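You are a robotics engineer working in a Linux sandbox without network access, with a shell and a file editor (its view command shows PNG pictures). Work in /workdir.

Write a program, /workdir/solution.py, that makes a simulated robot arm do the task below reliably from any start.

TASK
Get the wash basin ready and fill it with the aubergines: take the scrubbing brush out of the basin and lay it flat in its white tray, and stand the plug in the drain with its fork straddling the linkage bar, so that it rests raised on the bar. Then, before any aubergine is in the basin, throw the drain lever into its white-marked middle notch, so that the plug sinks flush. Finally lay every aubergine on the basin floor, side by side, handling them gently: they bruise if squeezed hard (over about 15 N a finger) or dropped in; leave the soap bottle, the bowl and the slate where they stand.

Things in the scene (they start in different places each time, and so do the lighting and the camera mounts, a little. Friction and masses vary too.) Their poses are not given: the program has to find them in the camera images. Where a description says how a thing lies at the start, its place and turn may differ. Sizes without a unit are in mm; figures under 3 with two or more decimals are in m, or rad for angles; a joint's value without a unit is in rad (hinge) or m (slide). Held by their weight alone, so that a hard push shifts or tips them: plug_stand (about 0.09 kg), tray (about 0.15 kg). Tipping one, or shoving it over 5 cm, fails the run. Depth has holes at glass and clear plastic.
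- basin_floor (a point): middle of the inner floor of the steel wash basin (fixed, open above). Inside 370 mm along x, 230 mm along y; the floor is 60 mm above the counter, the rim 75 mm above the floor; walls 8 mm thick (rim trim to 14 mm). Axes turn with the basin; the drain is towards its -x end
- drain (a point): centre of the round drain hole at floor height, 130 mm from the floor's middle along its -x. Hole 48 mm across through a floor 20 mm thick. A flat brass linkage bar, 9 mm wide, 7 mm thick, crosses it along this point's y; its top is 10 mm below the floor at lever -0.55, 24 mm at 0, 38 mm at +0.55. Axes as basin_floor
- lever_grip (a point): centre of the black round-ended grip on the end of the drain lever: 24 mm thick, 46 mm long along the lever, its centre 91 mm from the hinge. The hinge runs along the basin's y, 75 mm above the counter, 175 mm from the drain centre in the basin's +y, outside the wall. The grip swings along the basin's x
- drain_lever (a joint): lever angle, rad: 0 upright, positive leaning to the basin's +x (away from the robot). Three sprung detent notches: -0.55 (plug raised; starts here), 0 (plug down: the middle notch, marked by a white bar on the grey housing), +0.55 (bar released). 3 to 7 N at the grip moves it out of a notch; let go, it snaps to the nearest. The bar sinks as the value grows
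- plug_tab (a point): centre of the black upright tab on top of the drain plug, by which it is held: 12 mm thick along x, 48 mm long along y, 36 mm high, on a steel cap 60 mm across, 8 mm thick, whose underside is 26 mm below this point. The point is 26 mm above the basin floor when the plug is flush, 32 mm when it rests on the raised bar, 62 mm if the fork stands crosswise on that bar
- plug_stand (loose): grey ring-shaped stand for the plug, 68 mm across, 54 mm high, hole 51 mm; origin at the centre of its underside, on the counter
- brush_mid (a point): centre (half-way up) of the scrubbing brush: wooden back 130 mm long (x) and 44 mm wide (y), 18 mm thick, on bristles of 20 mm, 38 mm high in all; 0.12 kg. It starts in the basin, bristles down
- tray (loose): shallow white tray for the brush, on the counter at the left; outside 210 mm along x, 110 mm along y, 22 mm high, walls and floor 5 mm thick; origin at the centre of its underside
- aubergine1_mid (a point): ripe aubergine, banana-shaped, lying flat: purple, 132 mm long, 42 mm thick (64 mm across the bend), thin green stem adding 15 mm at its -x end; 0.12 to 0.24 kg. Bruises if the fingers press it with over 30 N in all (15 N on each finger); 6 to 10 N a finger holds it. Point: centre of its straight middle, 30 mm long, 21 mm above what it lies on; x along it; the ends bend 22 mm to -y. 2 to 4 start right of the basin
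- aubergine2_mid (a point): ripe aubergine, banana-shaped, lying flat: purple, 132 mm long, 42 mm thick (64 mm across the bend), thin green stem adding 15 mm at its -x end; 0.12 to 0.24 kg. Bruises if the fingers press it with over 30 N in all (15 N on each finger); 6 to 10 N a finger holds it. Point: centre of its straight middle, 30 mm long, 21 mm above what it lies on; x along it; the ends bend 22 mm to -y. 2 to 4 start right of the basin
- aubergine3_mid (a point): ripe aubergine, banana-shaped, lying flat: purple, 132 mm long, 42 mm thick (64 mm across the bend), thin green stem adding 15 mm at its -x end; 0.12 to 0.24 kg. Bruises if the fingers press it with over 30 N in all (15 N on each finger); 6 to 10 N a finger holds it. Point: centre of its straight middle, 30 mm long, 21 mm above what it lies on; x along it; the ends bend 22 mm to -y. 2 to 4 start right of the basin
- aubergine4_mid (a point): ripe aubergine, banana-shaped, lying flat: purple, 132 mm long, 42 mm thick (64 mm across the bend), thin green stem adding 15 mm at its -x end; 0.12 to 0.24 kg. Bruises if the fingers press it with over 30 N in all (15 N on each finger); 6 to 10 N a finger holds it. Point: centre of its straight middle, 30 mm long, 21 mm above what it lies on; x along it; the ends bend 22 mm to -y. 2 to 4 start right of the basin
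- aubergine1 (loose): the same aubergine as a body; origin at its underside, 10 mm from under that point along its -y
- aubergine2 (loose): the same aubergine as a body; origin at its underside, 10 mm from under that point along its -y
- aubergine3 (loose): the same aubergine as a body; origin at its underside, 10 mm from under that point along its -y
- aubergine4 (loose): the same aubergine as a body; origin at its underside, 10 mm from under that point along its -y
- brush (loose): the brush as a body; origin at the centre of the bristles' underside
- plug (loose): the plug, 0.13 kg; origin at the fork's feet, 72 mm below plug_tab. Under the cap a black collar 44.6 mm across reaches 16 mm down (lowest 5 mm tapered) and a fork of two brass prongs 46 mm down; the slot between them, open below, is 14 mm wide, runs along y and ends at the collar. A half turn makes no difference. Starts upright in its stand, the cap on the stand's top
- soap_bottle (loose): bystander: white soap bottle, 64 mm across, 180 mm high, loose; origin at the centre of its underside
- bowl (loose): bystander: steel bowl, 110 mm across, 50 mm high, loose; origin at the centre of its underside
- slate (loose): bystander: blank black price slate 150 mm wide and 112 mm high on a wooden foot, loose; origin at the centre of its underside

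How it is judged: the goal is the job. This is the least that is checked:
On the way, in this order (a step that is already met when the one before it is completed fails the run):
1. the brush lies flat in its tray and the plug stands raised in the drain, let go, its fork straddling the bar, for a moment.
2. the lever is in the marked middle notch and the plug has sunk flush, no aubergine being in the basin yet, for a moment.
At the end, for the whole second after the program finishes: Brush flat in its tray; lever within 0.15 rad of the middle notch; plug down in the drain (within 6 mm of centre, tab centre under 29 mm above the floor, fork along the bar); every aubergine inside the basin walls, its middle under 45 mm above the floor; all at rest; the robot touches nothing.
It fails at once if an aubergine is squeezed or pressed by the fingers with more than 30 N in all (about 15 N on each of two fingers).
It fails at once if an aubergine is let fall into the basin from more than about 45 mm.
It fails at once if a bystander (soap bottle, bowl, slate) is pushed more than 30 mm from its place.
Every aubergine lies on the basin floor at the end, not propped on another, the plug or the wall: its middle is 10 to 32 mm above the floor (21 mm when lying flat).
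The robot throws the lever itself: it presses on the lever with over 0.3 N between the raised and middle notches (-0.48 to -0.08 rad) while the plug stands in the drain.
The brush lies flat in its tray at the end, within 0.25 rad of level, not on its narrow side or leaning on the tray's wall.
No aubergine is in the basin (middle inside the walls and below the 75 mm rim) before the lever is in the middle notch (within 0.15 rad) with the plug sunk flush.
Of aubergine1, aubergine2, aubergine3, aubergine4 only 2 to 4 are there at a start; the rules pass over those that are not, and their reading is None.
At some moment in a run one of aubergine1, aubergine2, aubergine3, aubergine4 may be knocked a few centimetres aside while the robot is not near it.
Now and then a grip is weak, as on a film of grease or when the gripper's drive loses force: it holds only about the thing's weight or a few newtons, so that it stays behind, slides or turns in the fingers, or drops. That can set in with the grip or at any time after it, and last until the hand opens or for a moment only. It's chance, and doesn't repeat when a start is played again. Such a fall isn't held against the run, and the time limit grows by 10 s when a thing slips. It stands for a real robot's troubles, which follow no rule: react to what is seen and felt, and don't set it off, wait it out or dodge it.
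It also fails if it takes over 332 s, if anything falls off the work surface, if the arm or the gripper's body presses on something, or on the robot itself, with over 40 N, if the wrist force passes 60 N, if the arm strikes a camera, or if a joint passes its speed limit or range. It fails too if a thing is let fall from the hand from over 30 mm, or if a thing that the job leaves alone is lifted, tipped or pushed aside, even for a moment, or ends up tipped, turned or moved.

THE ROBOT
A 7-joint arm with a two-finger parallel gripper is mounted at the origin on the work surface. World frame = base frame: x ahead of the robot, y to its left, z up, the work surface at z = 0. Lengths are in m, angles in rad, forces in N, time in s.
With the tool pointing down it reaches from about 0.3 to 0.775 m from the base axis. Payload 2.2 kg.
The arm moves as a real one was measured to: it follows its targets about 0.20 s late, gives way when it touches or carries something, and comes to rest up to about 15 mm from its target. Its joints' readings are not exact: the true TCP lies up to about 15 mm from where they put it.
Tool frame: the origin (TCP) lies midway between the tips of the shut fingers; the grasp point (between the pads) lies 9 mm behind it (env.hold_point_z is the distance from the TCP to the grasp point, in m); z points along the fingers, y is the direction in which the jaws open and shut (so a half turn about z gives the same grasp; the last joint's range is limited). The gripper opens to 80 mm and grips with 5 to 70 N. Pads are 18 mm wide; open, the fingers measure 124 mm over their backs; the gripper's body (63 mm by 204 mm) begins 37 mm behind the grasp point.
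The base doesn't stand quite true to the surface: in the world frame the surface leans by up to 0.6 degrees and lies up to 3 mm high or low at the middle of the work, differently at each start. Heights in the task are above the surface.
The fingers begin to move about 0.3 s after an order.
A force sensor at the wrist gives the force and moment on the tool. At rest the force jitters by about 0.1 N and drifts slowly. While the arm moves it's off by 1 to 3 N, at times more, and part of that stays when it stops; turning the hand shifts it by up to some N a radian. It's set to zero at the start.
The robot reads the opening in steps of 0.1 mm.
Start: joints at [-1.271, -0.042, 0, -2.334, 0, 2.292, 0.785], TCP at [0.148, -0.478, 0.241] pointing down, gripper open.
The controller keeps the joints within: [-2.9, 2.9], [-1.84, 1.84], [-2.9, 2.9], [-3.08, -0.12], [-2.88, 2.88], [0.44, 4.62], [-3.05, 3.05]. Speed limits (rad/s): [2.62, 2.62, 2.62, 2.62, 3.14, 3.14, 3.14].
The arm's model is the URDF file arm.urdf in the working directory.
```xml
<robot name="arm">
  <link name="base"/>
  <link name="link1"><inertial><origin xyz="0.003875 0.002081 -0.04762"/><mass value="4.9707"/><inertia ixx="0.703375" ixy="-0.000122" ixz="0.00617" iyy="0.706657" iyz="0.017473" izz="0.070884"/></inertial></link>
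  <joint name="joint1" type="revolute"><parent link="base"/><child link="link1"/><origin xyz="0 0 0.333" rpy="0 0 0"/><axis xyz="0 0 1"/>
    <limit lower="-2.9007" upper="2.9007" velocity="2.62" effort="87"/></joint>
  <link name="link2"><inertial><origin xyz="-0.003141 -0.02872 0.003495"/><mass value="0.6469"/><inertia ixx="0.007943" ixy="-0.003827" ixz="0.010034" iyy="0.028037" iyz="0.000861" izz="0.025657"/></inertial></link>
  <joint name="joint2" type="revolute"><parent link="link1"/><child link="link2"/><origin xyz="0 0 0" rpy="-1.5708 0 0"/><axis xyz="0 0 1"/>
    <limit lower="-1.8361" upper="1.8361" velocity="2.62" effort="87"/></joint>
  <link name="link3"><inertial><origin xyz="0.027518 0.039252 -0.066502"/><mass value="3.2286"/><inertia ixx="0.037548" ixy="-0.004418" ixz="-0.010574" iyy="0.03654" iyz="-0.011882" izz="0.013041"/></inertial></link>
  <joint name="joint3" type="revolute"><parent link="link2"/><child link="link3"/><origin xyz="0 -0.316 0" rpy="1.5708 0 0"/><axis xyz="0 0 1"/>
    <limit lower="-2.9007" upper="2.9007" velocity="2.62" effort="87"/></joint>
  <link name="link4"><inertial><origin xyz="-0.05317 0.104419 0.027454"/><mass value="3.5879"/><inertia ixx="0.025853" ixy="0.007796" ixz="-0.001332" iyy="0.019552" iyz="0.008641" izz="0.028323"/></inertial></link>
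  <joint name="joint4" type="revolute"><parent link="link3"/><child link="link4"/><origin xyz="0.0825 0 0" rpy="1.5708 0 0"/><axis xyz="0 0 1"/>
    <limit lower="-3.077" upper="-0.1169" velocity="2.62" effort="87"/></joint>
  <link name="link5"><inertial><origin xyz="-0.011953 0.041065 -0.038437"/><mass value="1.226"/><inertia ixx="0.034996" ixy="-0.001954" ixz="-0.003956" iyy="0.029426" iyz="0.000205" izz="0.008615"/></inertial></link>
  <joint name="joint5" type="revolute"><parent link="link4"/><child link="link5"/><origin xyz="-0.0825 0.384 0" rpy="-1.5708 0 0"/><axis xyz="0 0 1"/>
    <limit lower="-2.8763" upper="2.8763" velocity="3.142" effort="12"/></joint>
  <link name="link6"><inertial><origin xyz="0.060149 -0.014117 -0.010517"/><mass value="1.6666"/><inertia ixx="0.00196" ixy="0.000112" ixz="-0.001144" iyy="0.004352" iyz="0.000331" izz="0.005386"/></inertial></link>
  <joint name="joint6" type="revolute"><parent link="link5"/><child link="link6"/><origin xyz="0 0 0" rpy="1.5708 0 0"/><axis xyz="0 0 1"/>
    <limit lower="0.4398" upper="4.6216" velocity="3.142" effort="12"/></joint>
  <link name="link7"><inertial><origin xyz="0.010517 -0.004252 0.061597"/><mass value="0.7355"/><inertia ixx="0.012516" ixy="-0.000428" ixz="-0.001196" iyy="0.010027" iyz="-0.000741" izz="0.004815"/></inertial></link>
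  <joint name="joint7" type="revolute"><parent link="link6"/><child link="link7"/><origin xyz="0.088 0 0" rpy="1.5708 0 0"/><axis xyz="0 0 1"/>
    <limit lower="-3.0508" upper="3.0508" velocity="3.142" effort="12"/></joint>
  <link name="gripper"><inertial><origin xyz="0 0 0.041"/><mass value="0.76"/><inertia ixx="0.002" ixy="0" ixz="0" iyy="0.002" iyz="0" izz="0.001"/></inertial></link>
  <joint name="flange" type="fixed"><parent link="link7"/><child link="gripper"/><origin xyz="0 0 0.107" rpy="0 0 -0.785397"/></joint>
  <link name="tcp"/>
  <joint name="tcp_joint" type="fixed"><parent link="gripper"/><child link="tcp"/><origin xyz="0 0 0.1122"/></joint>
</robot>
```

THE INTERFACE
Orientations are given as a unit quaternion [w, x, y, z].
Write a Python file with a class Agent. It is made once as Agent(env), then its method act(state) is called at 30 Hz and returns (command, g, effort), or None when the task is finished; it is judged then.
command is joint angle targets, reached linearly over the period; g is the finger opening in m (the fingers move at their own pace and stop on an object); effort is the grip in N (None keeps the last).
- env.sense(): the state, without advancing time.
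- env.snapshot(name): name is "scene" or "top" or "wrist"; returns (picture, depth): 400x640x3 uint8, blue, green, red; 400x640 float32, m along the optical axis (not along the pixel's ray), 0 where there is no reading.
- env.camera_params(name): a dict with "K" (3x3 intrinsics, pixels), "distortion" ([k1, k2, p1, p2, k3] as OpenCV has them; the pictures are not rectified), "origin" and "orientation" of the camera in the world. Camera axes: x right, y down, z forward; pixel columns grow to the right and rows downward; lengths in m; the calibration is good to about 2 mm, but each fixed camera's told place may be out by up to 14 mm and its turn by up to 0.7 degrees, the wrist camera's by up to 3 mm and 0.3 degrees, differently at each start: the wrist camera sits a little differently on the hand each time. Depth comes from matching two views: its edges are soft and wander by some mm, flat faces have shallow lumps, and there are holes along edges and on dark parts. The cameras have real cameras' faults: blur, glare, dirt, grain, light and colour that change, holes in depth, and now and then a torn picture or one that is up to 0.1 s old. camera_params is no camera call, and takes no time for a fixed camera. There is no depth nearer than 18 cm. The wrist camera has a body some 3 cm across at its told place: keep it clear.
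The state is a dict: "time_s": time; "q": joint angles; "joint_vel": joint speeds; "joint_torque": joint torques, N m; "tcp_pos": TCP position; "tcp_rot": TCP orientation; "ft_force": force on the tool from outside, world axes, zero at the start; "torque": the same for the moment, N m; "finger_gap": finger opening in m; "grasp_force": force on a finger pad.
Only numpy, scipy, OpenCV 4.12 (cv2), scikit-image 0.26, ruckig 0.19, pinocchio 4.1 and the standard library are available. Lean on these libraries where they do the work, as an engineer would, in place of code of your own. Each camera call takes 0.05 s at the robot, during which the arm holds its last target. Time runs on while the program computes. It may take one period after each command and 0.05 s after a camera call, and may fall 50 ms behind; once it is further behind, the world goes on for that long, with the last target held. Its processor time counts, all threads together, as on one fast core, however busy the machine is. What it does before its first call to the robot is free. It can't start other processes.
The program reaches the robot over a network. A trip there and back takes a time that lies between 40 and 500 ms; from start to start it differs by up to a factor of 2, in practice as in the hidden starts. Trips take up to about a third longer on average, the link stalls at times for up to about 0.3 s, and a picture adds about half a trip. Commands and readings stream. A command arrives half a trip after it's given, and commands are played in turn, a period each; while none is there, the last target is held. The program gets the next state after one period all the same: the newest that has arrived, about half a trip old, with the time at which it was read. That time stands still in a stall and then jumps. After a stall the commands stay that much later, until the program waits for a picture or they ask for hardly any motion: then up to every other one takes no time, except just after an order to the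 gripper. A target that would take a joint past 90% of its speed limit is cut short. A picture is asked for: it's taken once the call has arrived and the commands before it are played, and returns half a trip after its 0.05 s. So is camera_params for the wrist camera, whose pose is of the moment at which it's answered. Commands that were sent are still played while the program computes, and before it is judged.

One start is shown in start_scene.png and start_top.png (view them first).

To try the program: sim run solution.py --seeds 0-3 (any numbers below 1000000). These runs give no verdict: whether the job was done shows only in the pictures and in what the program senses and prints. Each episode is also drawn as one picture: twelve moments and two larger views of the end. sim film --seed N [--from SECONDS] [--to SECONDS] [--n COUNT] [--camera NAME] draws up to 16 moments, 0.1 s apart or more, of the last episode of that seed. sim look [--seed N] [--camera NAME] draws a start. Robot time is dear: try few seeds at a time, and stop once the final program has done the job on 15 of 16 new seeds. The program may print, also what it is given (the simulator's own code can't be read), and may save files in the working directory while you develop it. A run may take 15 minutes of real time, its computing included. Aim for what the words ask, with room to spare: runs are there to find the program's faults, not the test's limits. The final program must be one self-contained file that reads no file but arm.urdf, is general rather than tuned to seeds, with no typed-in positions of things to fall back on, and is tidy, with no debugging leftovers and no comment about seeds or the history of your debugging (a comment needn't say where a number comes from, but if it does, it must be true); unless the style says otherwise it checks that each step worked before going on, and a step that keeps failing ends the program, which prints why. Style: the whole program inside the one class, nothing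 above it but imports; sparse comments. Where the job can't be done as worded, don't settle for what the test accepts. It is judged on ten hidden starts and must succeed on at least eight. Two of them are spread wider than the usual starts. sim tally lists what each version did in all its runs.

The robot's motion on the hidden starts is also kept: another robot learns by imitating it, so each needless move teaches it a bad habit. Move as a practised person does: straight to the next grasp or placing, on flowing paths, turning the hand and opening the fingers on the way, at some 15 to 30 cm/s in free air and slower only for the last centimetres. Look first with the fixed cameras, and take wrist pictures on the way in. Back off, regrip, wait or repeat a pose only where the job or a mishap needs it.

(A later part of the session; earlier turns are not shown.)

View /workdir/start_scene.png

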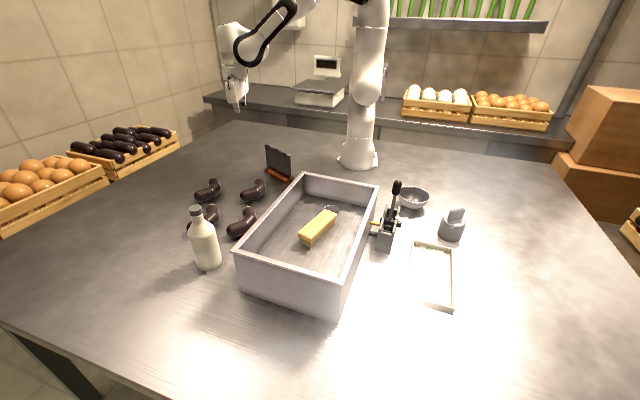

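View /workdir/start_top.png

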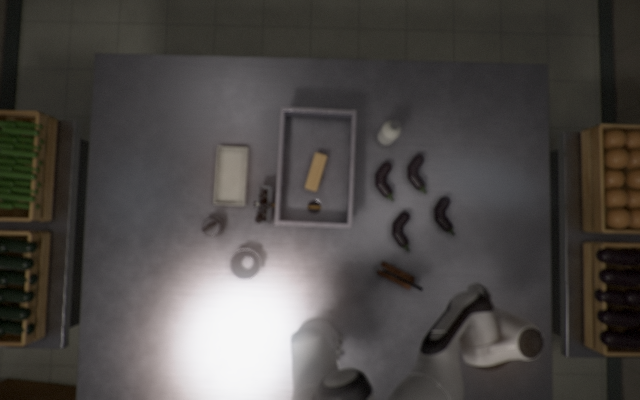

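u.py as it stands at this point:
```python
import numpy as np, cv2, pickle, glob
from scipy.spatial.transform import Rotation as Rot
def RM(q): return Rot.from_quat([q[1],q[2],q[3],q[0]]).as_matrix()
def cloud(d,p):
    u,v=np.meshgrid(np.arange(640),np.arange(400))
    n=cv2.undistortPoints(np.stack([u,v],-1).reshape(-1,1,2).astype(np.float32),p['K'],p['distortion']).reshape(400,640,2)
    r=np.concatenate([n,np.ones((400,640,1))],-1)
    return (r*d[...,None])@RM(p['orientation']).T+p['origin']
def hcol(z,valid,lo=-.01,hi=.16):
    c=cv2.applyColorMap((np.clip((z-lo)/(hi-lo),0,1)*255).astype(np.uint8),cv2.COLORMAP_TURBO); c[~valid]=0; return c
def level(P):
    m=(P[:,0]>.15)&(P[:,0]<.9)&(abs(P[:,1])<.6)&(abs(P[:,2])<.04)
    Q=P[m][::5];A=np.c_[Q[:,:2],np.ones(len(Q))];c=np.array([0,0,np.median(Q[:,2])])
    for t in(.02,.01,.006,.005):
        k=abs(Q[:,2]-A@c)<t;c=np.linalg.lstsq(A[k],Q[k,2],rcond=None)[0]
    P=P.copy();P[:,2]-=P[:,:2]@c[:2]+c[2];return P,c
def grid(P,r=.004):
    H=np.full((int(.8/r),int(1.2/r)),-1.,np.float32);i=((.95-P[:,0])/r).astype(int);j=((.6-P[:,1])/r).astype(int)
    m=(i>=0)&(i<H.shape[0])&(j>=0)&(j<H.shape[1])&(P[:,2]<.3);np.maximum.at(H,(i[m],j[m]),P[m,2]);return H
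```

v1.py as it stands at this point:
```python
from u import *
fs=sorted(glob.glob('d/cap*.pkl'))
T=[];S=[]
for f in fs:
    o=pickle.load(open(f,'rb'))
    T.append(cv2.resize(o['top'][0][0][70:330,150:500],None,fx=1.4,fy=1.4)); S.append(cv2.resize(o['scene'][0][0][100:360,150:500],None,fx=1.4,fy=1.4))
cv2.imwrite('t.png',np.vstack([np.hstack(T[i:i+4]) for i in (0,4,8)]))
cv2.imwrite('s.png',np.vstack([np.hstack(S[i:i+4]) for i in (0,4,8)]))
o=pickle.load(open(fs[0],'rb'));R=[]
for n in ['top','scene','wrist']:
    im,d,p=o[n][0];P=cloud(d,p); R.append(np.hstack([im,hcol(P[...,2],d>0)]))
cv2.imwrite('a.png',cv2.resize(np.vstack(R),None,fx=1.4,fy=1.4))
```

```bash
cd /workdir; cat > solution.py <<'E'
import itertools
from collections import deque
from types import SimpleNamespace

import cv2
import numpy as np
import pinocchio as pin
from scipy.optimize import least_squares
from scipy.spatial.transform import Rotation
from scipy.special import expit


class Agent:
    """Brush into its tray, plug into the drain, lever to the middle, aubergines into the basin.

    A hand pose is (x, y, z, yaw, pitch, roll), a thing's spot is (x, y, yaw). Both are in a
    frame that each wrist picture levels on the counter. What the fixed cameras see is kept
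    relative to the basin, which the wrist camera locates more exactly.
    """

    class Failure(Exception):
        pass

    DT = 1 / 30
    TRIES = 4
    FAST, NEAR, SLOW = 0.27, 0.17, 0.04
    OPEN = 0.08

    FLOOR, RIM = 0.060, 0.137
    BASIN_HALF = (0.185, 0.115)
    DRAIN_X = -0.130
    HINGE = (-0.130, 0.175, 0.075)
    RADIUS = 0.021

    # How far the fingertips reach below the top of the brush and tab, and the aubergine's middle.
    BRUSH_BITE, TAB_BITE, AUBERGINE_BITE = 0.013, 0.014, 0.007

    # The arm's impedance and joint friction, fitted to recorded motion.
    JOINT_K = np.diag([40.0, 30, 50, 25, 35, 25, 10])
    JOINT_D = np.diag([4.0, 6, 5, 5, 3, 2, 1])
    HAND_K = np.diag([400.0, 400, 400, 15, 15, 15])
    HAND_D = np.diag([37.0, 37, 37, 2, 2, 2])
    FRICTION = np.array([0.65, 0.85, 0.5, 0.75, 0.4, 0.5, 0.33])

    # Open fingers in the wrist picture, averaged over mountings: middle column, spread, top row.
    FINGER_PIXELS = (307.0, 277.0, 308.0)
    FINGER_RANGE = 0.105

    def __init__(self, env):
        self.env = env
        self.model = pin.buildModelFromUrdf("arm.urdf")
        self.data = self.model.createData()
        self.tcp_id = self.model.getFrameId("tcp")
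        self.hand_id = self.model.getFrameId("gripper")
        self.rays, self.fixed = {}, {}
        self.level = pin.SE3.Identity()
        self.trim = np.zeros(6)
        self.speed = np.zeros(7)
        self.recent = deque(maxlen=16)
        self.opening, self.grip = self.OPEN, 20.0
        self.held = None
        self.job = self._job()

    def act(self, state):
        self.state = state
        try:
            command = next(self.job)
        except StopIteration:
            print("Done.")
            return None
        except self.Failure as failure:
            print(f"Stopped: {failure}")
            return None
        return command, self.opening, self.grip

    def _job(self):
        self.q = np.array(self.state["q"], float)
        self.pose = self._pose(self._tcp())
        self._survey()
        yield from self._clear_brush()
        yield from self._stand_plug()
        yield from self._throw_lever()
        yield from self._fill_basin()

    def _note(self, text):
        print(f"{self.state['time_s']:5.1f} s: {text}")

    # ---- brush

    def _clear_brush(self):
        spot = self._from_basin(self.brush)
        for attempt in range(self.TRIES):
            yaw = self._nearest_yaw(spot[2], spot)
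            yield from self._travel([*spot[:2], 0.25, yaw, 0, 0], self.OPEN)
            view = yield from self._look(calibrate=attempt == 0)
            seen = self._sight_brush(view, spot)
            if seen is not None:
                if attempt == 0:
                    self.basin[:2] += seen.spot[:2] - spot[:2]
                    self._refine_basin(view)
                if (yield from self._move_brush(view, seen)):
                    return
            self._note("the brush is not in its tray yet")
            spot = self._find_brush((yield from self._rescan()))
        raise self.Failure("could not lay the brush in its tray")

    def _move_brush(self, view, brush):
        """Ends above the plug, from where the scene camera has the tray in clear view."""
        others = self._obstacles(view, lambda p: self._brush_outline(self._into(brush.spot, p)) < 0.008)
        yaw = self._nearest_yaw(brush.spot[2], brush.spot)
        top = [*brush.spot[:2], brush.top]
        rolls = sorted(np.arange(-0.32, 0.33, 0.04), key=abs)
        grasps = (self._reaching(top, self.BRUSH_BITE, yaw, pitch, roll)
                  for pitch in (0, -0.25, 0.25) for roll in rolls)
        grasp, room = self._roomiest(grasps, others, 0.066, 0.007)
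        if room < 0 or not (yield from self._pick(grasp, 0.066, 30, 0.044, 1.2, (0.07, 0.03))):
            return False
        tray = self._from_basin(self.tray)
        yaw = self._nearest_yaw(tray[2], tray)
        others = self._obstacles()
        places = (self._reaching([*self._out_of(tray, [0, dy, 0])[:2], 0.043], self.BRUSH_BITE, yaw, grasp[4], roll)
                  for roll in (0, -0.1, 0.1, -0.2, 0.2, -0.3, 0.3) for dy in (0, 0.008, -0.008, 0.016, -0.016))
        place, _ = self._roomiest(places, others, 0.06, 0.008)
        route = self._route(self._lifted(place, 0.09)) + self._descent(self._lifted(place, -0.005))
        if (yield from self._move(route, touch=7)) == "lost":
            return False
        yield from self._release(0.06)
        yield from self._hover_over_plug(self._from_basin(self.plug))
        yield from self._settle()
        return any(self._brush_in_tray(self._fixed_points("scene")) for _ in range(2))

    def _brush_in_tray(self, points):
        local = self._into(self._from_basin(self.tray), points)
        inside = local[self._box(local, 0.1, 0.05) < 0]
        back = inside[inside[:, 2] > 0.034]
        if len(back) < 60:
            return False
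        slope = np.linalg.lstsq(np.c_[back[:, :2], np.ones(len(back))], back[:, 2], rcond=None)[0]
        return np.ptp(back[:, 0]) > 0.09 and np.median(back[:, 2]) < 0.0485 and np.hypot(*slope[:2]) < 0.2

    # ---- plug

    def _hover_over_plug(self, spot):
        yield from self._travel([*spot[:2], 0.21, self._nearest_yaw(spot[2], spot), 0, 0], self.OPEN)

    def _stand_plug(self):
        spot = self._from_basin(self.plug)
        view = yield from self._look()
        for _ in range(self.TRIES):
            tab = self._sight_tab(view, spot)
            if tab is not None and (yield from self._move_plug(view, tab)):
                spot = self._drain()
                yield from self._travel([*spot[:2], 0.22, self.pose[3], 0, 0], self.OPEN)
                view = yield from self._look()
                if self._plug_seated(view, 0.050):
                    return
            else:
                spot = self._find_plug((yield from self._rescan()))
                yield from self._hover_over_plug(spot)
                view = yield from self._look()
            self._note("the plug is not on the bar yet")
        raise self.Failure("could not stand the plug in the drain")

    def _move_plug(self, view, tab):
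        others = self._obstacles(view, lambda p: np.hypot(*(p[:, :2] - tab.spot[:2]).T) < 0.042)
        top = [*tab.spot[:2], tab.top]
        faces = self._yaws(tab.spot[2], tab.spot)
        ends = self._yaws(tab.spot[2] + np.pi / 2, tab.spot)
        grasps = (self._reaching(top, self.TAB_BITE, yaw, 0, 0) for yaw in faces + ends)
        grasp, room = self._roomiest(grasps, others, 0.05, 0.005)
        by_ends = grasp[3] in ends
        width = 0.048 if by_ends else 0.012
        if room < 0 or not (yield from self._pick(grasp, width + 0.026, 45, width, 1.3, (0.035, 0.08))):
            return False
        along = self._into(self.held.at[[0, 1, 3]], tab.spot)[0]
        across = 0 if by_ends else np.pi / 2
        for _ in range(3):
            drain = self._drain()
            yaw = self._nearest_yaw(drain[2] + across, drain)
            if (yield from self._travel([*drain[:2], 0.27, yaw, 0, 0])) == "lost":
                return False
            view = yield from self._look()
            self._refine_basin(view)
            drain = self._sight_drain(view)
            if drain is None:
                continue
            yaw = self._nearest_yaw(drain[2] + across, drain)
            xy = self._out_of([*drain[:2], yaw], [-along, 0, 0])[:2]
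            seat = np.array([*xy, self.FLOOR + 0.050 - (tab.top - self.held.at[2]), yaw, 0, 0])
            outcome = yield from self._insert(seat)
            if outcome == "lost":
                return False
            if outcome == "done":
                yield from self._release(width + 0.02)
                return True
            self._note("the plug does not go in")
        raise self.Failure("the fork does not go over the bar")

    def _insert(self, seat):
        home = self._lifted(seat, -0.003)
        route = [(self._lifted(seat, 0.11), self.NEAR), (self._lifted(seat, 0.05), 0.12), (home, self.SLOW)]
        if (yield from self._move(route, touch=7)) == "lost":
            return "lost"
        for _ in range(3):
            yield from self._hold(0.2)
            stuck = self._measured()[2]
            if stuck < seat[2] + 0.003:
                return "done"
            self._note(f"the plug is caught {1000 * (stuck - seat[2]):.0f} mm up")
            centre = np.r_[self.pose[:2], stuck - 0.006, seat[3:]]
            turn = np.linspace(0, 6 * np.pi, 49)
            spiral = [(centre + (0.002 + 0.005 * t / turn[-1]) * np.array([np.cos(t), np.sin(t), 0, 0, 0, 0]), 0.025)
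                      for t in turn]
            outcome = yield from self._move(spiral, until=lambda: self._measured()[2] < stuck - 0.003)
            if outcome != "met":
                return "lost" if outcome == "lost" else "stuck"
            home[:2] = self._measured()[:2]
            yield from self._move([(np.r_[home[:2], self.pose[2:]], self.SLOW), (home, self.SLOW)], touch=7)
        return "stuck"

    def _plug_seated(self, view, height):
        drain = self._drain()
        tab = self._sight_tab(view, drain)
        return (tab is not None and abs(tab.top - self.FLOOR - height) < 0.003
                and np.hypot(*(tab.spot - drain)[:2]) < 0.007 and abs(np.cos(tab.spot[2] - drain[2])) < 0.35)

    def _drain(self):
        return self._from_basin([self.DRAIN_X, 0, 0])

    # ---- lever

    def _throw_lever(self):
        angle = -0.55
        for _ in range(self.TRIES):
            if abs(angle) > 0.27:
                yield from self._push_lever(np.sign(angle))
            else:
                yield from self._press_plug()
            yield from self._travel([*self._drain()[:2], 0.22, self.pose[3], 0, 0], self.OPEN)
            view = yield from self._look()
            angle = self._lever_angle()
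            if abs(angle) < 0.15 and self._plug_seated(view, 0.044):
                return
            self._note(f"the plug is not flush yet; the lever is at {angle:.2f} rad")
        raise self.Failure("could not sink the plug with the lever in its middle notch")

    def _push_lever(self, side):
        """Push the grip upright with the flank of the shut fingers; the detent does the rest."""
        def at(distance, z):
            spot = self._from_basin([self.HINGE[0] + side * distance, self.HINGE[1], 0])
            return np.array([*spot[:2], z, self._nearest_yaw(spot[2], spot), 0, 0])

        route = self._route(at(0.1, 0.215)) + [(at(0.1, 0.155), self.NEAR), (at(0.024, 0.155), 0.07)]
        yield from self._move(route, opening=0, touch=20)
        yield from self._hold(0.1)

    def _press_plug(self):
        top = np.array([*self._drain()[:2], self.FLOOR + 0.034, self.pose[3], 0, 0])
        top[3] = self._nearest_yaw(self.basin[2] + np.pi / 2, top)
        yield from self._move([(self._lifted(top, 0.08), 0.1)] + self._descent(top), opening=0, touch=12)

    def _lever_angle(self):
        for name in ("scene", "scene", "top"):
            arm = self._into(self.basin, self._fixed_points(name)) - self.HINGE
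            grip = arm[(abs(arm[:, 1]) < 0.02) & (arm[:, 2] > 0.055) & (abs(np.hypot(arm[:, 0], arm[:, 2]) - 0.095) < 0.03)]
            if len(grip) > 8:
                return np.median(np.arctan2(grip[:, 0] - 0.008 * (name == "scene"), grip[:, 2]))
        raise self.Failure("cannot see the lever")

    # ---- aubergines

    def _fill_basin(self):
        waiting, laid = self.aubergines, []
        total = len(waiting)
        # Four fit in a row only if the hand leans over the far wall for the first.
        slots = [0.131, 0.064, -0.003, -0.070] if total > 3 else 0.070 - 0.070 * np.arange(total)
        for _ in range(2 * total + self.TRIES):
            smooth = False
            if waiting:
                free = [x for x in slots if all(abs(spot[0] - x) > 0.03 for spot in laid)]
                smooth = yield from self._move_aubergine(self._from_basin(waiting.pop(0)), free or slots[-1:], laid)
            if smooth and waiting:
                continue
            waiting, laid = self._sort_aubergines((yield from self._rescan()), slots)
            if not waiting and len(laid) >= total:
                return
            self._note(f"{len(laid)} of {total} aubergines lie in the basin, {len(waiting)} found elsewhere")
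        raise self.Failure("could not lay every aubergine on the basin floor")

    def _move_aubergine(self, spot, slots, laid):
        """True if all went as planned; otherwise the caller has to look at what happened."""
        hover = np.array([*spot[:2], self._support(spot) + 0.17, self._nearest_yaw(spot[2], spot, 0), 0, 0])
        hover[2] = max(hover[2], self._safe_height(hover[:2]))
        yield from self._travel(hover, self.OPEN)
        view = yield from self._look()
        seen = self._sight_aubergine(view.points, spot, 0.07)
        if seen is None:
            return False
        grasp, opening, room = self._aubergine_grasp(view, seen)
        if room < 0:
            self._note("no room for the hand around an aubergine")
            return False
        if not (yield from self._pick(grasp, opening, 10, 0.043, 1.8, (0.085, 0.025))):
            return False
        flip = 1 if np.cos(grasp[3] - seen.spot[2]) > 0 else -1
        above = self._from_basin([min(slots[0], 0.11), 0, flip * np.pi / 2])
        if (yield from self._travel([*above[:2], 0.235, above[2], *grasp[4:]])) == "lost":
            return False
        view = yield from self._look()
        self._refine_basin(view)
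        place, spot = self._aubergine_place(view, grasp, flip, slots, laid)
        outcome = yield from self._move([(self._lifted(place, 0.1), self.NEAR)]
                                        + self._descent(self._lifted(place, -0.003)), touch=7)
        if outcome == "lost":
            return False
        shifted = abs(self.state["finger_gap"] - self.held.gap) > 0.002 or self._measured()[2] > place[2] + 0.004
        rolled = abs(place[5] - grasp[5]) > 0.15
        yield from self._release(self.state["finger_gap"] + (0.014 if rolled else 0.008))
        laid.append(spot)
        return not shifted

    def _aubergine_grasp(self, view, seen):
        others = self._obstacles(view, lambda p: self._aubergine_outline(self._into(seen.spot, p)) < 0.007)
        middle = [*seen.spot[:2], seen.height]
        leans = sorted(itertools.product((0, -0.12, 0.12, -0.24, 0.24, -0.36, 0.36), (0, -0.1, 0.1, -0.2, 0.2, -0.3, 0.3)),
                       key=lambda lean: abs(lean[0]) + 1.5 * abs(lean[1]))
        for opening in (0.066, 0.054):
            grasps = (self._reaching(middle, self.AUBERGINE_BITE, yaw, *lean)
                      for yaw in self._yaws(seen.spot[2], seen.spot) for lean in leans)
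            grasp, room = self._roomiest(grasps, others, opening, 0.009 if opening > 0.06 else 0.004)
            if room > 0.004:
                break
        return grasp, opening, room

    def _aubergine_place(self, view, grasp, flip, slots, laid):
        """Crosswise, with the ends bending towards the far wall, so that the row nests."""
        others = np.vstack([self._obstacles(view)] + [self._aubergine_shell(self._from_basin(s)) for s in laid])
        others = others[self._box(self._into(self.basin, others), *self.BASIN_HALF) < 0.02]
        best = None
        shifts = [(x + dx, 0.008) for x in slots for dx in (0, -0.003, 0.003, -0.006)]
        shifts += [(x, y) for x in np.arange(0.13, -0.076, -0.01) for y in (0.008, 0.035, -0.02)]
        for x, y in shifts:
            for roll in ([0.33 * flip] if x > 0.078 else [grasp[5], 0.0]):
                # Let go leaning, it rolls flat over its own radius.
                drift = flip * (roll - grasp[5]) * self.RADIUS
                spot = self._from_basin([x - drift, y, np.pi / 2])
                pose = self._reaching([*spot[:2], self.FLOOR + self.RADIUS], self.AUBERGINE_BITE,
                                      self.basin[2] + flip * np.pi / 2, grasp[4], roll)
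                room = min(self._clearance(pose, others, 0.046), self._aubergine_outline(self._into(spot, others)).min())
                if best is None or room > best[0]:
                    best = room, pose, np.array([x, y, np.pi / 2])
                if room > 0.001:
                    return best[1:]
        if best[0] < -0.008:
            raise self.Failure("no room for another aubergine on the basin floor")
        return best[1:]

    def _sort_aubergines(self, scan, slots):
        """Those still to be moved, the ones astray in the basin first, and those that may stay."""
        waiting, laid = [], []
        for seen in self._find_aubergines(scan.points):
            spot = self._to_basin(seen.spot)
            if self._box(spot, *self.BASIN_HALF) > 0:
                waiting.append(spot)
                continue
            seen = self._fit_aubergine(scan.view.points, seen.spot) or seen
            spot = self._to_basin(seen.spot)
            flat = seen.height < self.FLOOR + self.RADIUS + 0.005
            in_row = np.sin(spot[2]) > 0.94 and min(abs(spot[0] - x) for x in slots) < 0.015
            if flat and (in_row or self._aubergine_grasp(scan.view, seen)[2] < 0.003):
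                laid.append(spot)
            else:
                waiting.insert(0, spot)
        return waiting, laid

    # ---- grasping

    def _pick(self, grasp, opening, grip, width, weight, extent):
        self.opening = opening
        above = self._lifted(grasp, min(0.085, self.pose[2] - grasp[2]))
        if (yield from self._move([(above, self.NEAR)] + self._descent(grasp), touch=10)) != "done":
            self._note("the hand met something on its way down")
            return False
        self.opening, self.grip = 0.0, grip
        gaps = deque(maxlen=4)
        for step in range(60):
            yield self._servo(self.pose, correct=step < 10)
            gaps.append(self.state["finger_gap"])
            if step > 10 and np.ptp(gaps) < 0.0005 and gaps[-1] < opening - 0.004:
                break
        if abs(gaps[-1] - width) > 0.008:
            self._note(f"the fingers closed to {1000 * gaps[-1]:.0f} mm instead of {1000 * width:.0f}")
            yield from self._release(opening)
            return False
        self.held = SimpleNamespace(gap=gaps[-1], weight=weight, radius=extent[0], hang=extent[1], at=self._measured())
        return True

    def _release(self, opening):
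        self.opening, self.held = opening, None
        for _ in range(45):
            yield self._servo(self.pose, correct=False)
            if self.state["finger_gap"] > opening - 0.005:
                break

    def _lost(self):
        return self.held is not None and self.state["finger_gap"] < self.held.gap - 0.009

    def _reaching(self, point, bite, yaw, pitch, roll):
        pose = np.array([*point, yaw, pitch, roll])
        pose[:3] += bite * self._rotation(pose)[:, 2]
        return pose

    def _roomiest(self, poses, obstacles, opening, enough):
        """The first pose with enough room, or else the one with the most."""
        best = None, -np.inf
        for pose in poses:
            if best[0] is None:
                obstacles = obstacles[np.hypot(*(obstacles[:, :2] - pose[:2]).T) < 0.19]
            room = self._clearance(pose, obstacles, opening)
            if room > best[1]:
                best = pose, room
            if room >= enough:
                break
        return best

    def _clearance(self, pose, obstacles, opening):
        """Least distance from fingers, body, camera and wrist to the obstacles while coming down."""
        rotation = self._rotation(pose)
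        local = (obstacles - pose[:3]) @ rotation
        local = np.vstack([local - lift * rotation[2] for lift in (0, 0.025, 0.06)]).astype(np.float32)
        x, y, z = local[:, 0], abs(local[:, 1]), local[:, 2]
        boxes = (((0, opening / 2 + 0.009, -0.023), (0.0105, 0.009, 0.023)),
                 ((0, 0, -0.086), (0.0315, 0.102, 0.04)),
                 ((0.07, 0, -0.093), (0.017, 0.021, 0.017)),
                 ((0, 0, -0.2), (0.05, 0.05, 0.08)))
        return min(np.maximum(np.maximum(abs(x - c[0]) - h[0], abs(y - c[1]) - h[1]), abs(z - c[2]) - h[2]).min(initial=1.0)
                   for c, h in boxes)

    def _obstacles(self, view=None, target=None):
        points = self._out_of(self.basin, self.standing)
        if view is not None:
            raised = view.points[view.points[:, 2] > self._support(view.points) + 0.012]
            raised = raised[abs(self._box(self._into(self.basin, raised), *self.BASIN_HALF) - 0.005) > 0.011]
            points = np.vstack([points, self._thinned(raised, 0.007)])
        return points if target is None else points[~target(points)]

    def _yaws(self, yaw, xy, near=None):
        """The half turns of yaw that the last joint reaches at xy, the nearest first."""
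        bearing = np.arctan2(xy[1], xy[0])
        near = self.pose[3] if near is None else near
        turns = [yaw + k * np.pi for k in range(-3, 4)]
        return sorted((t for t in turns if -2.0 < t - bearing < 3.5), key=lambda t: abs(t - near))

    def _nearest_yaw(self, yaw, xy, near=None):
        return self._yaws(yaw, xy, near)[0]

    # ---- motion

    def _travel(self, goal, opening=None):
        return (yield from self._move(self._route(np.array(goal, float)), opening))

    def _safe_height(self, xy):
        radius, hang = (self.held.radius, self.held.hang) if self.held else (0.06, 0.0)
        points = self._obstacles()
        distance = np.hypot(*(points[:, :2] - xy).T)
        under_load = points[distance < radius + 0.015, 2].max(initial=0.045) + hang
        under_body = points[distance < 0.12, 2].max(initial=0.0) - 0.046
        return max(under_load, under_body) + 0.025

    def _route(self, goal):
        """Straight up until clear, then the shortest arch over whatever stands in between."""
        start = self.pose
        shares = np.linspace(0, 1, 13)
        heights = [self._safe_height(start[:2] + s * (goal - start)[:2]) for s in shares]
        heights[0], heights[-1] = max(heights[0], start[2]), max(heights[-1] - 0.015, goal[2])
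        route = []
        if heights[0] > start[2] + 0.01:
            route.append((self._lifted(start, heights[0] - start[2]), self.NEAR if self.held else 0.22))
        i = 0
        while i < len(shares) - 1:
            i = max(range(i + 1, len(shares)), key=lambda j, i=i: (heights[j] - heights[i]) / (j - i) + 1e-6 * j)
            pose = start + shares[i] * (goal - start)
            pose[2] = heights[i]
            route.append((pose, self.FAST))
        return route + [(goal, self.NEAR)]

    def _descent(self, goal):
        return [(self._lifted(goal, 0.014), self.NEAR), (goal, self.SLOW)]

    @staticmethod
    def _lifted(pose, height):
        return pose + [0, 0, height, 0, 0, 0]

    def _move(self, route, opening=None, touch=None, until=None):
        """Follow (pose, speed) legs with rounded corners; the fingers move after the first leg."""
        poses = np.array([self.pose] + [pose for pose, _ in route])
        steps = np.diff(poses, axis=0)
        durations = np.max([np.linalg.norm(steps[:, :3], axis=1) / [speed for _, speed in route],
                            abs(steps[:, 3]) / 1.4, abs(steps[:, 4:]).max(axis=1) / 0.7], axis=0)
        times = np.r_[0, np.cumsum(durations + 1e-9)]
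        kernel = np.convolve(np.ones(11), np.ones(5)) / 55
        window = deque([self.pose] * len(kernel), maxlen=len(kernel))
        forces = []
        outcome, end = "done", times[-1]
        for step in itertools.count(1):
            time = step * self.DT
            if time > end + len(kernel) * self.DT:
                break
            window.append([np.interp(min(time, end), times, column) for column in poses.T])
            if opening is not None and outcome == "done" and (time > times[1] or steps[0, :2].any()):
                self.opening = opening
            forces.append(self.state["ft_force"])
            force = np.linalg.norm(forces[-1] - np.median(forces[-45:], axis=0))
            yield self._servo(kernel @ np.array(window), correct=force < 4 and until is None)
            if outcome == "done" and self._lost():
                self._note("it slipped from the fingers")
                outcome, end = "lost", min(time, end)
                self.lost_at, self.held, self.opening = self._measured(), None, self.OPEN
            if until is not None and until():
                return "met"
            if force > (touch or 25) and (force > 25 or time > times[-2] - 0.3):
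                return outcome if outcome == "lost" else "touched"
        return outcome

    def _hold(self, seconds):
        for _ in range(round(seconds / self.DT)):
            yield self._servo(self.pose, correct=False)

    def _settle(self):
        for _ in range(20):
            if abs(self.state["joint_vel"]).max() < 0.06:
                break
            yield self._servo(self.pose, correct=False)

    def _servo(self, pose, correct=True):
        """Joint targets for this pose, led by what damping, inertia, friction and load will take."""
        self.pose = np.array(pose)
        goal = self.level * pin.SE3(self._rotation(self.pose), self.pose[:3])
        self.recent.append(goal)
        if correct:
            self._correct_trim()
        q = self._solve(goal.translation + self.trim[:3], pin.exp3(self.trim[3:]) @ goal.rotation)
        speed = (q - self.q) / self.DT
        acceleration = np.clip((speed - self.speed) / self.DT, -3, 3)
        self.q, self.speed = q, speed
        jacobian = pin.computeFrameJacobian(self.model, self.data, q, self.hand_id, pin.LOCAL_WORLD_ALIGNED)
        torque = ((self.JOINT_D + jacobian.T @ self.HAND_D @ jacobian) @ speed
                  + self.FRICTION * np.tanh(speed / 0.012)
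                  + pin.rnea(self.model, self.data, q, speed, acceleration)
                  - pin.computeGeneralizedGravity(self.model, self.data, q)
                  + jacobian[2] * (self.held.weight if self.held else 0.0))
        lead = np.linalg.solve(self.JOINT_K + jacobian.T @ self.HAND_K @ jacobian, torque)
        return np.clip(q + lead, self.model.lowerPositionLimit + 0.04, self.model.upperPositionLimit - 0.04)

    def _correct_trim(self):
        """Integrate the miss across the recent path, which does not depend on the link's delay."""
        tcp = self._tcp()
        scale = np.array([1, 1, 1, 0.15, 0.15, 0.15])
        misses = scale * np.array([np.r_[goal.translation - tcp.translation, pin.log3(goal.rotation @ tcp.rotation.T)]
                                   for goal in self.recent])[:-2]
        if len(misses) < 2:
            return
        legs = np.diff(misses, axis=0)
        shares = np.clip(-(misses[:-1] * legs).sum(axis=1) / ((legs ** 2).sum(axis=1) + 1e-12), 0, 1)
        nearest = min(misses[:-1] + shares[:, None] * legs, key=np.linalg.norm)
        gain = 2.0 / (1 + (np.linalg.norm(legs[-4:, :3], axis=1).mean() / self.DT / 0.2) ** 2)
        self.trim = np.clip(self.trim + gain * self.DT * np.clip(nearest, -0.005, 0.005) / scale, -0.012 / scale, 0.012 / scale)

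    def _solve(self, position, rotation):
        q = self.q.copy()
        posture = -0.03 * q * [0, 0, 1, 0, 0, 0, 0]
        for _ in range(3):
            jacobian = pin.computeFrameJacobian(self.model, self.data, q, self.tcp_id, pin.LOCAL_WORLD_ALIGNED)
            tcp = pin.updateFramePlacement(self.model, self.data, self.tcp_id)
            error = np.r_[position - tcp.translation, pin.log3(rotation @ tcp.rotation.T)] - jacobian @ posture
            q += posture + jacobian.T @ np.linalg.solve(jacobian @ jacobian.T + 1e-4 * np.eye(6), error)
            posture = np.zeros(7)
        return q

    def _tcp(self):
        return pin.SE3(self._matrix(self.state["tcp_rot"]), np.array(self.state["tcp_pos"], float))

    def _measured(self):
        return self._pose(self.level.inverse() * self._tcp(), self.pose[3])

    @staticmethod
    def _matrix(quaternion):
        return Rotation.from_quat(np.roll(quaternion, -1)).as_matrix()

    @staticmethod
    def _rotation(pose):
        return pin.rpy.rpyToMatrix(pose[5] + np.pi, pose[4], pose[3])

    @staticmethod
    def _pose(placement, near=0.0):
        roll, pitch, yaw = pin.rpy.matrixToRpy(placement.rotation * [1, -1, -1])
        return np.array([*placement.translation, near + (yaw - near + np.pi) % (2 * np.pi) - np.pi, pitch, roll])

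    # ---- cameras

    def _survey(self):
        wrist = self.env.camera_params("wrist")
        self.state = self.env.sense()
        self.mount = self._tcp().inverse() * pin.SE3(self._matrix(wrist["orientation"]), np.array(wrist["origin"], float))
        self.lens = np.array(wrist["K"])
        self._make_rays("wrist", wrist)
        self.start_holes = self.env.snapshot("wrist")[1] == 0
        for attempt in range(self.TRIES):
            try:
                return self._find_things()
            except self.Failure:
                if attempt == self.TRIES - 1:
                    raise

    def _find_things(self):
        self.basin = None
        top, scene = self._register("top"), self._register("scene")
        both = np.vstack([top, scene])
        local = self._into(self.basin, both)
        tall = local[(local[:, 2] > 0.058) & (self._box(local, *self.BASIN_HALF) > 0.025)]
        self.standing = np.vstack([self._thinned(tall, 0.008), self._basin_shell()])
        self.brush = self._to_basin(self._find_brush(SimpleNamespace(points=top[self._support(top) > 0])))
        left = scene[self._into(self.basin, scene)[:, 1] > self.BASIN_HALF[1] + 0.01]
        tray, score = self._match(left, lambda p: abs(self._box(p, 0.1025, 0.0525)) - 0.005, (0.011, 0.03),
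                                  self.basin[2] + np.arange(-0.8, 0.8, 0.05))
        if score < 0.4:
            raise self.Failure("cannot find the tray")
        self.tray = self._to_basin(tray)
        self.plug = self._to_basin(self._find_plug(SimpleNamespace(points=both[local[:, 1] > self.BASIN_HALF[1]])))
        self.aubergines = [self._to_basin(seen.spot) for seen in self._find_aubergines(both[local[:, 1] < -self.BASIN_HALF[1]])]
        self.aubergines.sort(key=lambda spot: -spot[1])
        if len(self.aubergines) < 2:
            raise self.Failure("cannot find the aubergines")

    def _make_rays(self, name, params):
        pixels = np.mgrid[:400, :640][::-1].reshape(2, -1).T.astype(np.float32)
        flat = cv2.undistortPoints(pixels[:, None], np.array(params["K"]), np.array(params["distortion"]))
        self.rays[name] = np.dstack([flat.reshape(400, 640, 2), np.ones((400, 640), np.float32)])

    def _cloud(self, name, depth, camera, stride):
        """Points, and which of them lie off the soft edges of the depth picture."""
        spread = cv2.morphologyEx(cv2.medianBlur(depth, 3), cv2.MORPH_GRADIENT, np.ones((3, 3), np.uint8))
        spread, depth = spread[::stride, ::stride], depth[::stride, ::stride]
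        valid = (depth > 0) & (depth < 1.8)
        points = self.rays[name][::stride, ::stride][valid] * depth[valid, None]
        return points @ camera.rotation.T + camera.translation, spread[valid] < 0.03 * depth[valid]

    def _fixed_cloud(self, name, camera):
        points, solid = self._cloud(name, self.env.snapshot(name)[1], camera, 1)
        reach = np.hypot(points[:, 0], points[:, 1])
        return points[solid & (points[:, 0] > 0.1) & (reach > 0.22) & (reach < 0.95) & (abs(points[:, 2] - 0.08) < 0.12)]

    def _register(self, name):
        """Level a fixed camera on the counter and tie it to the basin's rim."""
        params = self.env.camera_params(name)
        if name not in self.rays:
            self._make_rays(name, params)
        camera = pin.SE3(self._matrix(params["orientation"]), np.array(params["origin"], float))
        points = self._fixed_cloud(name, camera)
        level = self._levelling(points[::8], 0.0, (0.5, 0.0), 0.006).inverse()
        points = points @ level.rotation.T + level.translation
        if self.basin is None:
            guess, score = self._match(points, lambda p: self._box(p, 0.196, 0.126), (0.04, 0.16),
                                       np.arange(-0.8, 0.8, 0.08), cell=0.01)
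            if score < 0.5:
                raise self.Failure("cannot find the basin")
        else:
            guess = self.basin
        rim = points[abs(points[:, 2] - 0.135) < 0.018]
        for gate in (0.04, 0.015):
            near = rim[abs(self._box(self._into(guess, rim), 0.189, 0.119)) < gate]
            if len(near) < 100:
                raise self.Failure("cannot find the basin's rim")
            guess = least_squares(lambda s: self._box(self._into(s, near), 0.189, 0.119), guess,
                                  loss="soft_l1", f_scale=0.004, x_scale=[1, 1, 5], max_nfev=12).x
        if self.basin is None:
            self.basin = guess
        self.fixed[name] = level * camera, guess
        return self._out_of(self.basin, self._into(guess, points))

    def _fixed_points(self, name):
        camera, basin = self.fixed[name]
        return self._out_of(self.basin, self._into(basin, self._fixed_cloud(name, camera)))

    def _levelling(self, points, support, pivot, tolerance):
        """Placement of the levelled frame, from points that mostly lie on their support."""
        height = points[:, 2] - support
        counts, edges = np.histogram(height, np.arange(-0.04, 0.04, 0.002))
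        plane = np.array([0, 0, edges[np.argmax(np.convolve(counts, np.ones(5), "same"))] + 0.001])
        terms = np.c_[points[:, :2] - pivot, np.ones(len(points))]
        for gate in (0.012, 0.008, 0.005, 0.003, 0.002):
            on = abs(height - terms @ plane) < max(gate, tolerance)
            if on.sum() < 200:
                raise self.Failure("cannot see the counter")
            plane = np.linalg.lstsq(terms[on], height[on], rcond=None)[0]
        rotation = pin.exp3(np.array([plane[1], -plane[0], 0.0]))
        return pin.SE3(rotation, np.array([*pivot, plane[2]]) - rotation @ [*pivot, 0])

    def _look(self, calibrate=False):
        yield from self._settle()
        depth = self.env.snapshot("wrist")[1]
        self.state = self.env.sense()
        if calibrate:
            self._calibrate_mount((depth == 0) & self.start_holes)
        camera = self._tcp() * self.mount
        points, solid = self._cloud("wrist", depth, camera, 2)
        sample = points[solid][::5]
        sample = sample[abs(self._box(self._into(self.basin, sample), *self.BASIN_HALF)) > 0.02]
        level = self._levelling(sample, self._support(sample), self.state["tcp_pos"][:2], 0.002)
        self.pose = self._pose(level.inverse() * self.level * pin.SE3(self._rotation(self.pose), self.pose[:3]), self.pose[3])
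        self.level = level
        points = (points - level.translation) @ level.rotation
        return SimpleNamespace(points=points[solid], raw=points, camera=level.inverse() * camera, depth=depth)

    def _calibrate_mount(self, holes):
        """The open fingers are too near to have depth; their outline tells how the camera sits."""
        mask = cv2.morphologyEx(holes.astype(np.uint8), cv2.MORPH_OPEN, np.ones((7, 7), np.uint8))[270:]
        reach, rows = [], []
        for half in (mask[:, 309::-1], mask[:, 310:]):
            inner = np.where(half.any(axis=1), half.argmax(axis=1), 200)
            edge = int(np.percentile(inner[50:], 15))
            row = np.sort(half[:, edge + 18:edge + 55].argmax(axis=0))[8:-8].mean()
            reach.append(np.sort(inner[int(row) + 10:int(row) + 60])[5:35].mean())
            rows.append(row + 270)
        column, spread, row = self.FINGER_PIXELS
        centre = self.lens[:2, 2]
        scale = (sum(reach) + 1) / spread
        seen = np.array([309.5 + (reach[1] - reach[0]) / 2, np.mean(rows)])
        shift = self.FINGER_RANGE * np.r_[((column, row) - centre - (seen - centre) / scale) / self.lens[0, 0], 1 - 1 / scale]
        if np.linalg.norm(shift) < 0.006:
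            self.mount = self.mount * pin.SE3(np.eye(3), shift)

    def _rescan(self):
        """Rise above where something was last lost or let go, and look with every camera."""
        where, self.lost_at = self.pose if self.lost_at is None else self.lost_at, None
        local = self._into(self.basin, where[:3])
        if self._box(local, *self.BASIN_HALF) < 0:
            where = self._out_of(self.basin, local * [0.4, 0.5, 0])
        yield from self._travel([*where[:2], 0.27, self.pose[3], 0, 0], self.OPEN)
        view = yield from self._look()
        points = np.vstack([view.points[::2], self._fixed_points("top"), self._fixed_points("scene")])
        return SimpleNamespace(view=view, points=points)

    # ---- finding things

    def _match(self, points, outline, band, yaws, cell=0.004, count=None):
        """Best spot, and its score up to 1, for an outline filled with heights in the band."""
        height = (points[:, 2] - (0 if self.basin is None else self._support(points))).astype(np.float32)
        hits = points[(height > band[0]) & (height < band[1]), :2]
        if len(hits) < 10:
            return (None, 0.0) if count is None else []
        ticks = np.arange(-0.26, 0.26, 0.005)
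        probe = np.stack(np.meshgrid(ticks, ticks, indexing="ij"), -1)
        size = int(np.linalg.norm(probe[outline(probe) < 0.016], axis=1).max() / cell) + 1
        corner = hits.min(axis=0) - 0.02
        shape = ((hits.max(axis=0) + 0.02 - corner) / cell).astype(int) + 1
        cells = np.round((points[:, :2] - corner) / cell).astype(int)
        on = (cells >= 0).all(axis=1) & (cells[:, 0] < shape[0]) & (cells[:, 1] < shape[1])
        tops = np.full(shape.prod(), -1, np.float32)
        np.maximum.at(tops, cells[on] @ [shape[1], 1], height[on])
        tops = tops.reshape(shape)
        known = (tops > -1).astype(np.float32)
        votes = known * np.where((tops > band[0]) & (tops < band[1]), 1, -1).astype(np.float32)
        votes += (1 - known) * cv2.blur(votes, (3, 3)) / np.maximum(cv2.blur(known, (3, 3)), 0.1)
        votes = np.pad(votes, size, constant_values=-0.5)
        ticks = cell * np.arange(-size, size + 1)
        grid = np.stack(np.meshgrid(ticks, ticks, 0, indexing="ij"), -1).reshape(-1, 3)
        scores = []
        for yaw in yaws:
            distance = outline(self._into([0, 0, yaw], grid)).reshape(len(ticks), -1)
            inside, around = distance < 0, (distance > 0.005) & (distance < 0.016)
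            template = 0.65 * inside / inside.sum() - 0.35 * around / around.sum()
            scores.append(cv2.matchTemplate(votes, template.astype(np.float32), cv2.TM_CCORR))
        scores, found = np.array(scores), []
        for _ in range(count or 1):
            k, i, j = np.unravel_index(scores.argmax(), scores.shape)
            found.append((np.r_[corner + cell * np.array([i, j]), yaws[k]], scores[k, i, j]))
            span = int(0.034 / cell)
            scores[:, max(i - span, 0):i + span + 1, max(j - span, 0):j + span + 1] = -1
        return found[0] if count is None else found

    def _fit_outline(self, view, outline, spot, level, hole=False):
        """Fit the edge of a flat face at a known height, beyond which the depth falls away."""
        eye = view.camera.translation
        points = view.raw[(view.raw[:, 2] < level + 0.005) & (np.hypot(*(view.raw[:, :2] - spot[:2]).T) < 0.12)]
        flat = eye + (points - eye) * ((level - eye[2]) / (points[:, 2] - eye[2]))[:, None]
        inside = (points[:, 2] < level - 0.003) == hole
        for soft in (0.003, 0.001):
            near = abs(outline(self._into(spot, flat))) < 4 * soft
            edge, label, start = flat[near], inside[near], spot
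            if min(label.sum(), (~label).sum()) < 12:
                return None
            fit = least_squares(lambda s: np.r_[expit(-2 * outline(self._into(s, edge)) / soft) - label, s[2] - start[2]],
                                spot, x_scale=[1, 1, 30], max_nfev=12)
            spot = fit.x
        return spot if np.mean(abs(fit.fun) > 0.5) < 0.22 else None

    def _refine_basin(self, view):
        walls = view.points[abs(view.points[:, 2] - self.FLOOR - 0.05) < 0.014]
        for gate in (0.015, 0.004):
            near = walls[abs(self._box(self._into(self.basin, walls), *self.BASIN_HALF)) < gate][::3]
            if len(near) < 40:
                return
            self.basin = least_squares(
                lambda s: np.r_[self._box(self._into(s, near), *self.BASIN_HALF), (s - self.basin) * [2, 2, 0.5]],
                self.basin, loss="soft_l1", f_scale=0.001, x_scale=[1, 1, 5], max_nfev=12).x

    def _sight_drain(self, view):
        drain = self._fit_outline(view, lambda p: np.hypot(p[:, 0], p[:, 1]) - 0.024, self._drain(), self.FLOOR, hole=True)
        return None if drain is None else np.r_[drain[:2], self.basin[2]]

    def _find_brush(self, scan):
        spot, score = self._match(scan.points, self._brush_outline, (0.027, 0.054), np.arange(0, np.pi, 0.15))
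        if score < 0.5:
            raise self.Failure("cannot find the brush")
        return spot

    def _sight_brush(self, view, near):
        points = view.points[np.hypot(*(view.points[:, :2] - near[:2]).T) < 0.13]
        spot, score = self._match(points, self._brush_outline, (0.027, 0.054), near[2] + np.arange(-0.3, 0.31, 0.06))
        if score < 0.5:
            return None
        top = np.median(points[self._brush_outline(self._into(spot, points)) < -0.006, 2])
        spot = self._fit_outline(view, self._brush_outline, spot, top)
        return None if spot is None else SimpleNamespace(spot=spot, top=top)

    def _find_plug(self, scan):
        spot, score = self._match(scan.points, lambda p: np.hypot(p[..., 0], p[..., 1]) - 0.031, (0.048, 0.108), [0.0])
        if score < 0.55:
            raise self.Failure("cannot find the plug standing anywhere")
        near = scan.points[np.hypot(*(scan.points[:, :2] - spot[:2]).T) < 0.035]
        tab = near[near[:, 2] > np.percentile(near[:, 2], 97) - 0.012]
        return np.r_[spot[:2], self._long_axis(tab)]

    def _sight_tab(self, view, near):
        points = view.points[np.hypot(*(view.points[:, :2] - near[:2]).T) < 0.04]
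        if len(points) < 100:
            return None
        face = points[points[:, 2] > np.sort(points[:, 2])[-15] - 0.005]
        top = np.median(face[:, 2])
        spot = self._fit_outline(view, lambda p: self._box(p, 0.024, 0.006),
                                 np.r_[face[:, :2].mean(axis=0), self._long_axis(face)], top)
        return None if spot is None else SimpleNamespace(spot=spot, top=top)

    def _find_aubergines(self, points):
        points = points[self._into(self.basin, points)[:, 1] < self.BASIN_HALF[1]]
        matches = self._match(points, self._aubergine_outline, (0.018, 0.062), np.arange(-np.pi, np.pi, 0.2), count=7)
        found = []
        for spot, score in matches:
            seen = self._fit_aubergine(points, spot) if score > 0.5 else None
            if seen is not None and all(np.hypot(*(seen.spot - other.spot)[:2]) > 0.035 for other in found):
                found.append(seen)
        return found

    def _sight_aubergine(self, points, near, reach):
        points = points[np.hypot(*(points[:, :2] - near[:2]).T) < reach + 0.09]
        matches = self._match(points, self._aubergine_outline, (0.018, 0.062), np.arange(-np.pi, np.pi, 0.2), count=3)
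        spots = [spot for spot, score in matches if score > 0.5]
        return self._fit_aubergine(points, min(spots, key=lambda s: np.hypot(*(s - near)[:2]))) if spots else None

    def _fit_aubergine(self, points, spot):
        def miss(x):
            local = self._into(x, skin)
            return np.hypot(self._aubergine_outline(local) + self.RADIUS, local[:, 2] - x[3]) - self.RADIUS

        support = self._support(spot)
        points = points[(points[:, 2] > support + 0.02) & (points[:, 2] < support + 0.07)]
        x = np.r_[spot, support + self.RADIUS]
        for gate in (0.006, 0.002):
            skin = points[self._aubergine_outline(self._into(x, points)) < gate]
            if len(skin) < 60:
                return None
            skin = skin[::len(skin) // 500 + 1]
            x = least_squares(miss, x, loss="cauchy", f_scale=0.002, x_scale=[1, 1, 25, 1], max_nfev=10).x
        if np.median(abs(miss(x))) > 0.004:
            return None
        return SimpleNamespace(spot=x[:3], height=max(x[3], support + self.RADIUS))

    # ---- geometry

    @staticmethod
    def _into(spot, points):
        cos, sin = np.cos(spot[2]), np.sin(spot[2])
        return (np.asarray(points) - [spot[0], spot[1], 0]) @ np.array([[cos, -sin, 0], [sin, cos, 0], [0, 0, 1]])

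    @staticmethod
    def _out_of(spot, points):
        cos, sin = np.cos(spot[2]), np.sin(spot[2])
        return np.asarray(points) @ np.array([[cos, sin, 0], [-sin, cos, 0], [0, 0, 1]]) + [spot[0], spot[1], 0]

    def _to_basin(self, spot):
        return self._into(self.basin, spot) - [0, 0, self.basin[2]]

    def _from_basin(self, spot):
        return self._out_of(self.basin, spot) + [0, 0, self.basin[2]]

    def _support(self, points):
        return self.FLOOR * (self._box(self._into(self.basin, points), *self.BASIN_HALF) < 0)

    @staticmethod
    def _box(points, half_x, half_y):
        return np.maximum(abs(points[..., 0]) - half_x, abs(points[..., 1]) - half_y)

    def _brush_outline(self, points):
        return self._box(points, 0.065, 0.022)

    def _aubergine_outline(self, points):
        x, y = abs(points[..., 0]) - 0.015, points[..., 1]
        share = np.clip((0.030 * x - 0.022 * y) / (0.030 ** 2 + 0.022 ** 2), 0, 1)
        return np.minimum(np.hypot(np.maximum(x, 0), y), np.hypot(x - 0.030 * share, y + 0.022 * share)) - self.RADIUS

    def _aubergine_shell(self, spot):
        grid = np.mgrid[-0.07:0.07:0.004, -0.045:0.024:0.002].reshape(2, -1).T
        off_axis = self._aubergine_outline(grid) + self.RADIUS
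        grid, off_axis = grid[off_axis < self.RADIUS], off_axis[off_axis < self.RADIUS]
        return self._out_of(spot, np.c_[grid, self.FLOOR + self.RADIUS + np.sqrt(self.RADIUS ** 2 - off_axis ** 2)])

    def _basin_shell(self):
        """Walls, rim trim and the sweep of the lever's grip, as points."""
        rings = []
        for grow, z in ((-0.003, self.RIM), (0.011, self.RIM), (0.0, 0.11), (0.0, 0.085)):
            x, y = np.add(self.BASIN_HALF, grow)
            corners = np.array([[x, y, z], [-x, y, z], [-x, -y, z], [x, -y, z], [x, y, z]])
            rings += [np.linspace(a, b, 45) for a, b in zip(corners, corners[1:])]
        angles = np.linspace(-0.55, 0, 8)
        return np.vstack(rings + [self.HINGE + 0.114 * np.c_[np.sin(angles), 0 * angles, np.cos(angles)]])

    @staticmethod
    def _thinned(points, cell):
        keys = np.round(points / cell).astype(np.int64) @ [1 << 20, 1 << 10, 1]
        return points[np.unique(keys, return_index=True)[1]]

    @staticmethod
    def _long_axis(points):
        direction = np.linalg.eigh(np.cov(points[:, :2].T))[1][:, 1]
        return np.arctan2(direction[1], direction[0])
E
sed -i 's/^        self.held = None$/        self.held = self.lost_at = None/' solution.py
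cat > off.py <<'E'
from u import *
import time,sys
cv2.setNumThreads(1)
from solution import Agent
np.set_printoptions(precision=3,suppress=True,linewidth=200)
class Env:
    def __init__(s,o):s.o=o
    def sense(s):return s.o['st']
    def camera_params(s,n):return s.o[n][0][2]
    def snapshot(s,n):return s.o[n][0][:2]
om=Agent._match
def m(s,*a,**k):
    t=time.time();r=om(s,*a,**k);print('   match',np.array([x[1] for x in r]) if isinstance(r,list) else round(float(r[1]),2),int(1e3*(time.time()-t)),'ms',end='');return r
Agent._match=m
T=[]
for f in sorted(glob.glob('d/cap*.pkl')):
    o=pickle.load(open(f,'rb'));a=Agent(Env(o));a.state=o['st'];t=time.time();a._survey();print('\n',round(time.time()-t,2),a.basin,a.fixed['scene'][1]-a.basin,a.brush,a.tray,a.plug,len(a.aubergines),len(a.standing))
    P=np.vstack([a._fixed_points('top'),a._fixed_points('scene')]);H=grid(P);I=cv2.resize(hcol(H,H>-1,-.01,.14),None,fx=2,fy=2,interpolation=0)
    X=np.stack([.95-.002*np.mgrid[:400,:600][0],.6-.002*np.mgrid[:400,:600][1],np.zeros((400,600))],-1)
    for sp,fn in [(a.brush,a._brush_outline),(a.tray,lambda p:a._box(p,.105,.055)),(a.plug,lambda p:a._box(p,.024,.006))]+[(x,a._aubergine_outline) for x in a.aubergines]:
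        I[abs(fn(a._into(a._from_basin(sp),X)))<.0012]=255
    for p in a._obstacles(): 
        i,j=int((.95-p[0])/.002),int((.6-p[1])/.002)
        if 0<=i<400 and 0<=j<600:I[i,j]=(255,0,255)
    T.append(I)
cv2.imwrite('a.png',np.vstack([np.hstack(T[i:i+3]) for i in (0,3,6,9)]))
E
OMP_NUM_THREADS=1 python3 off.py
```

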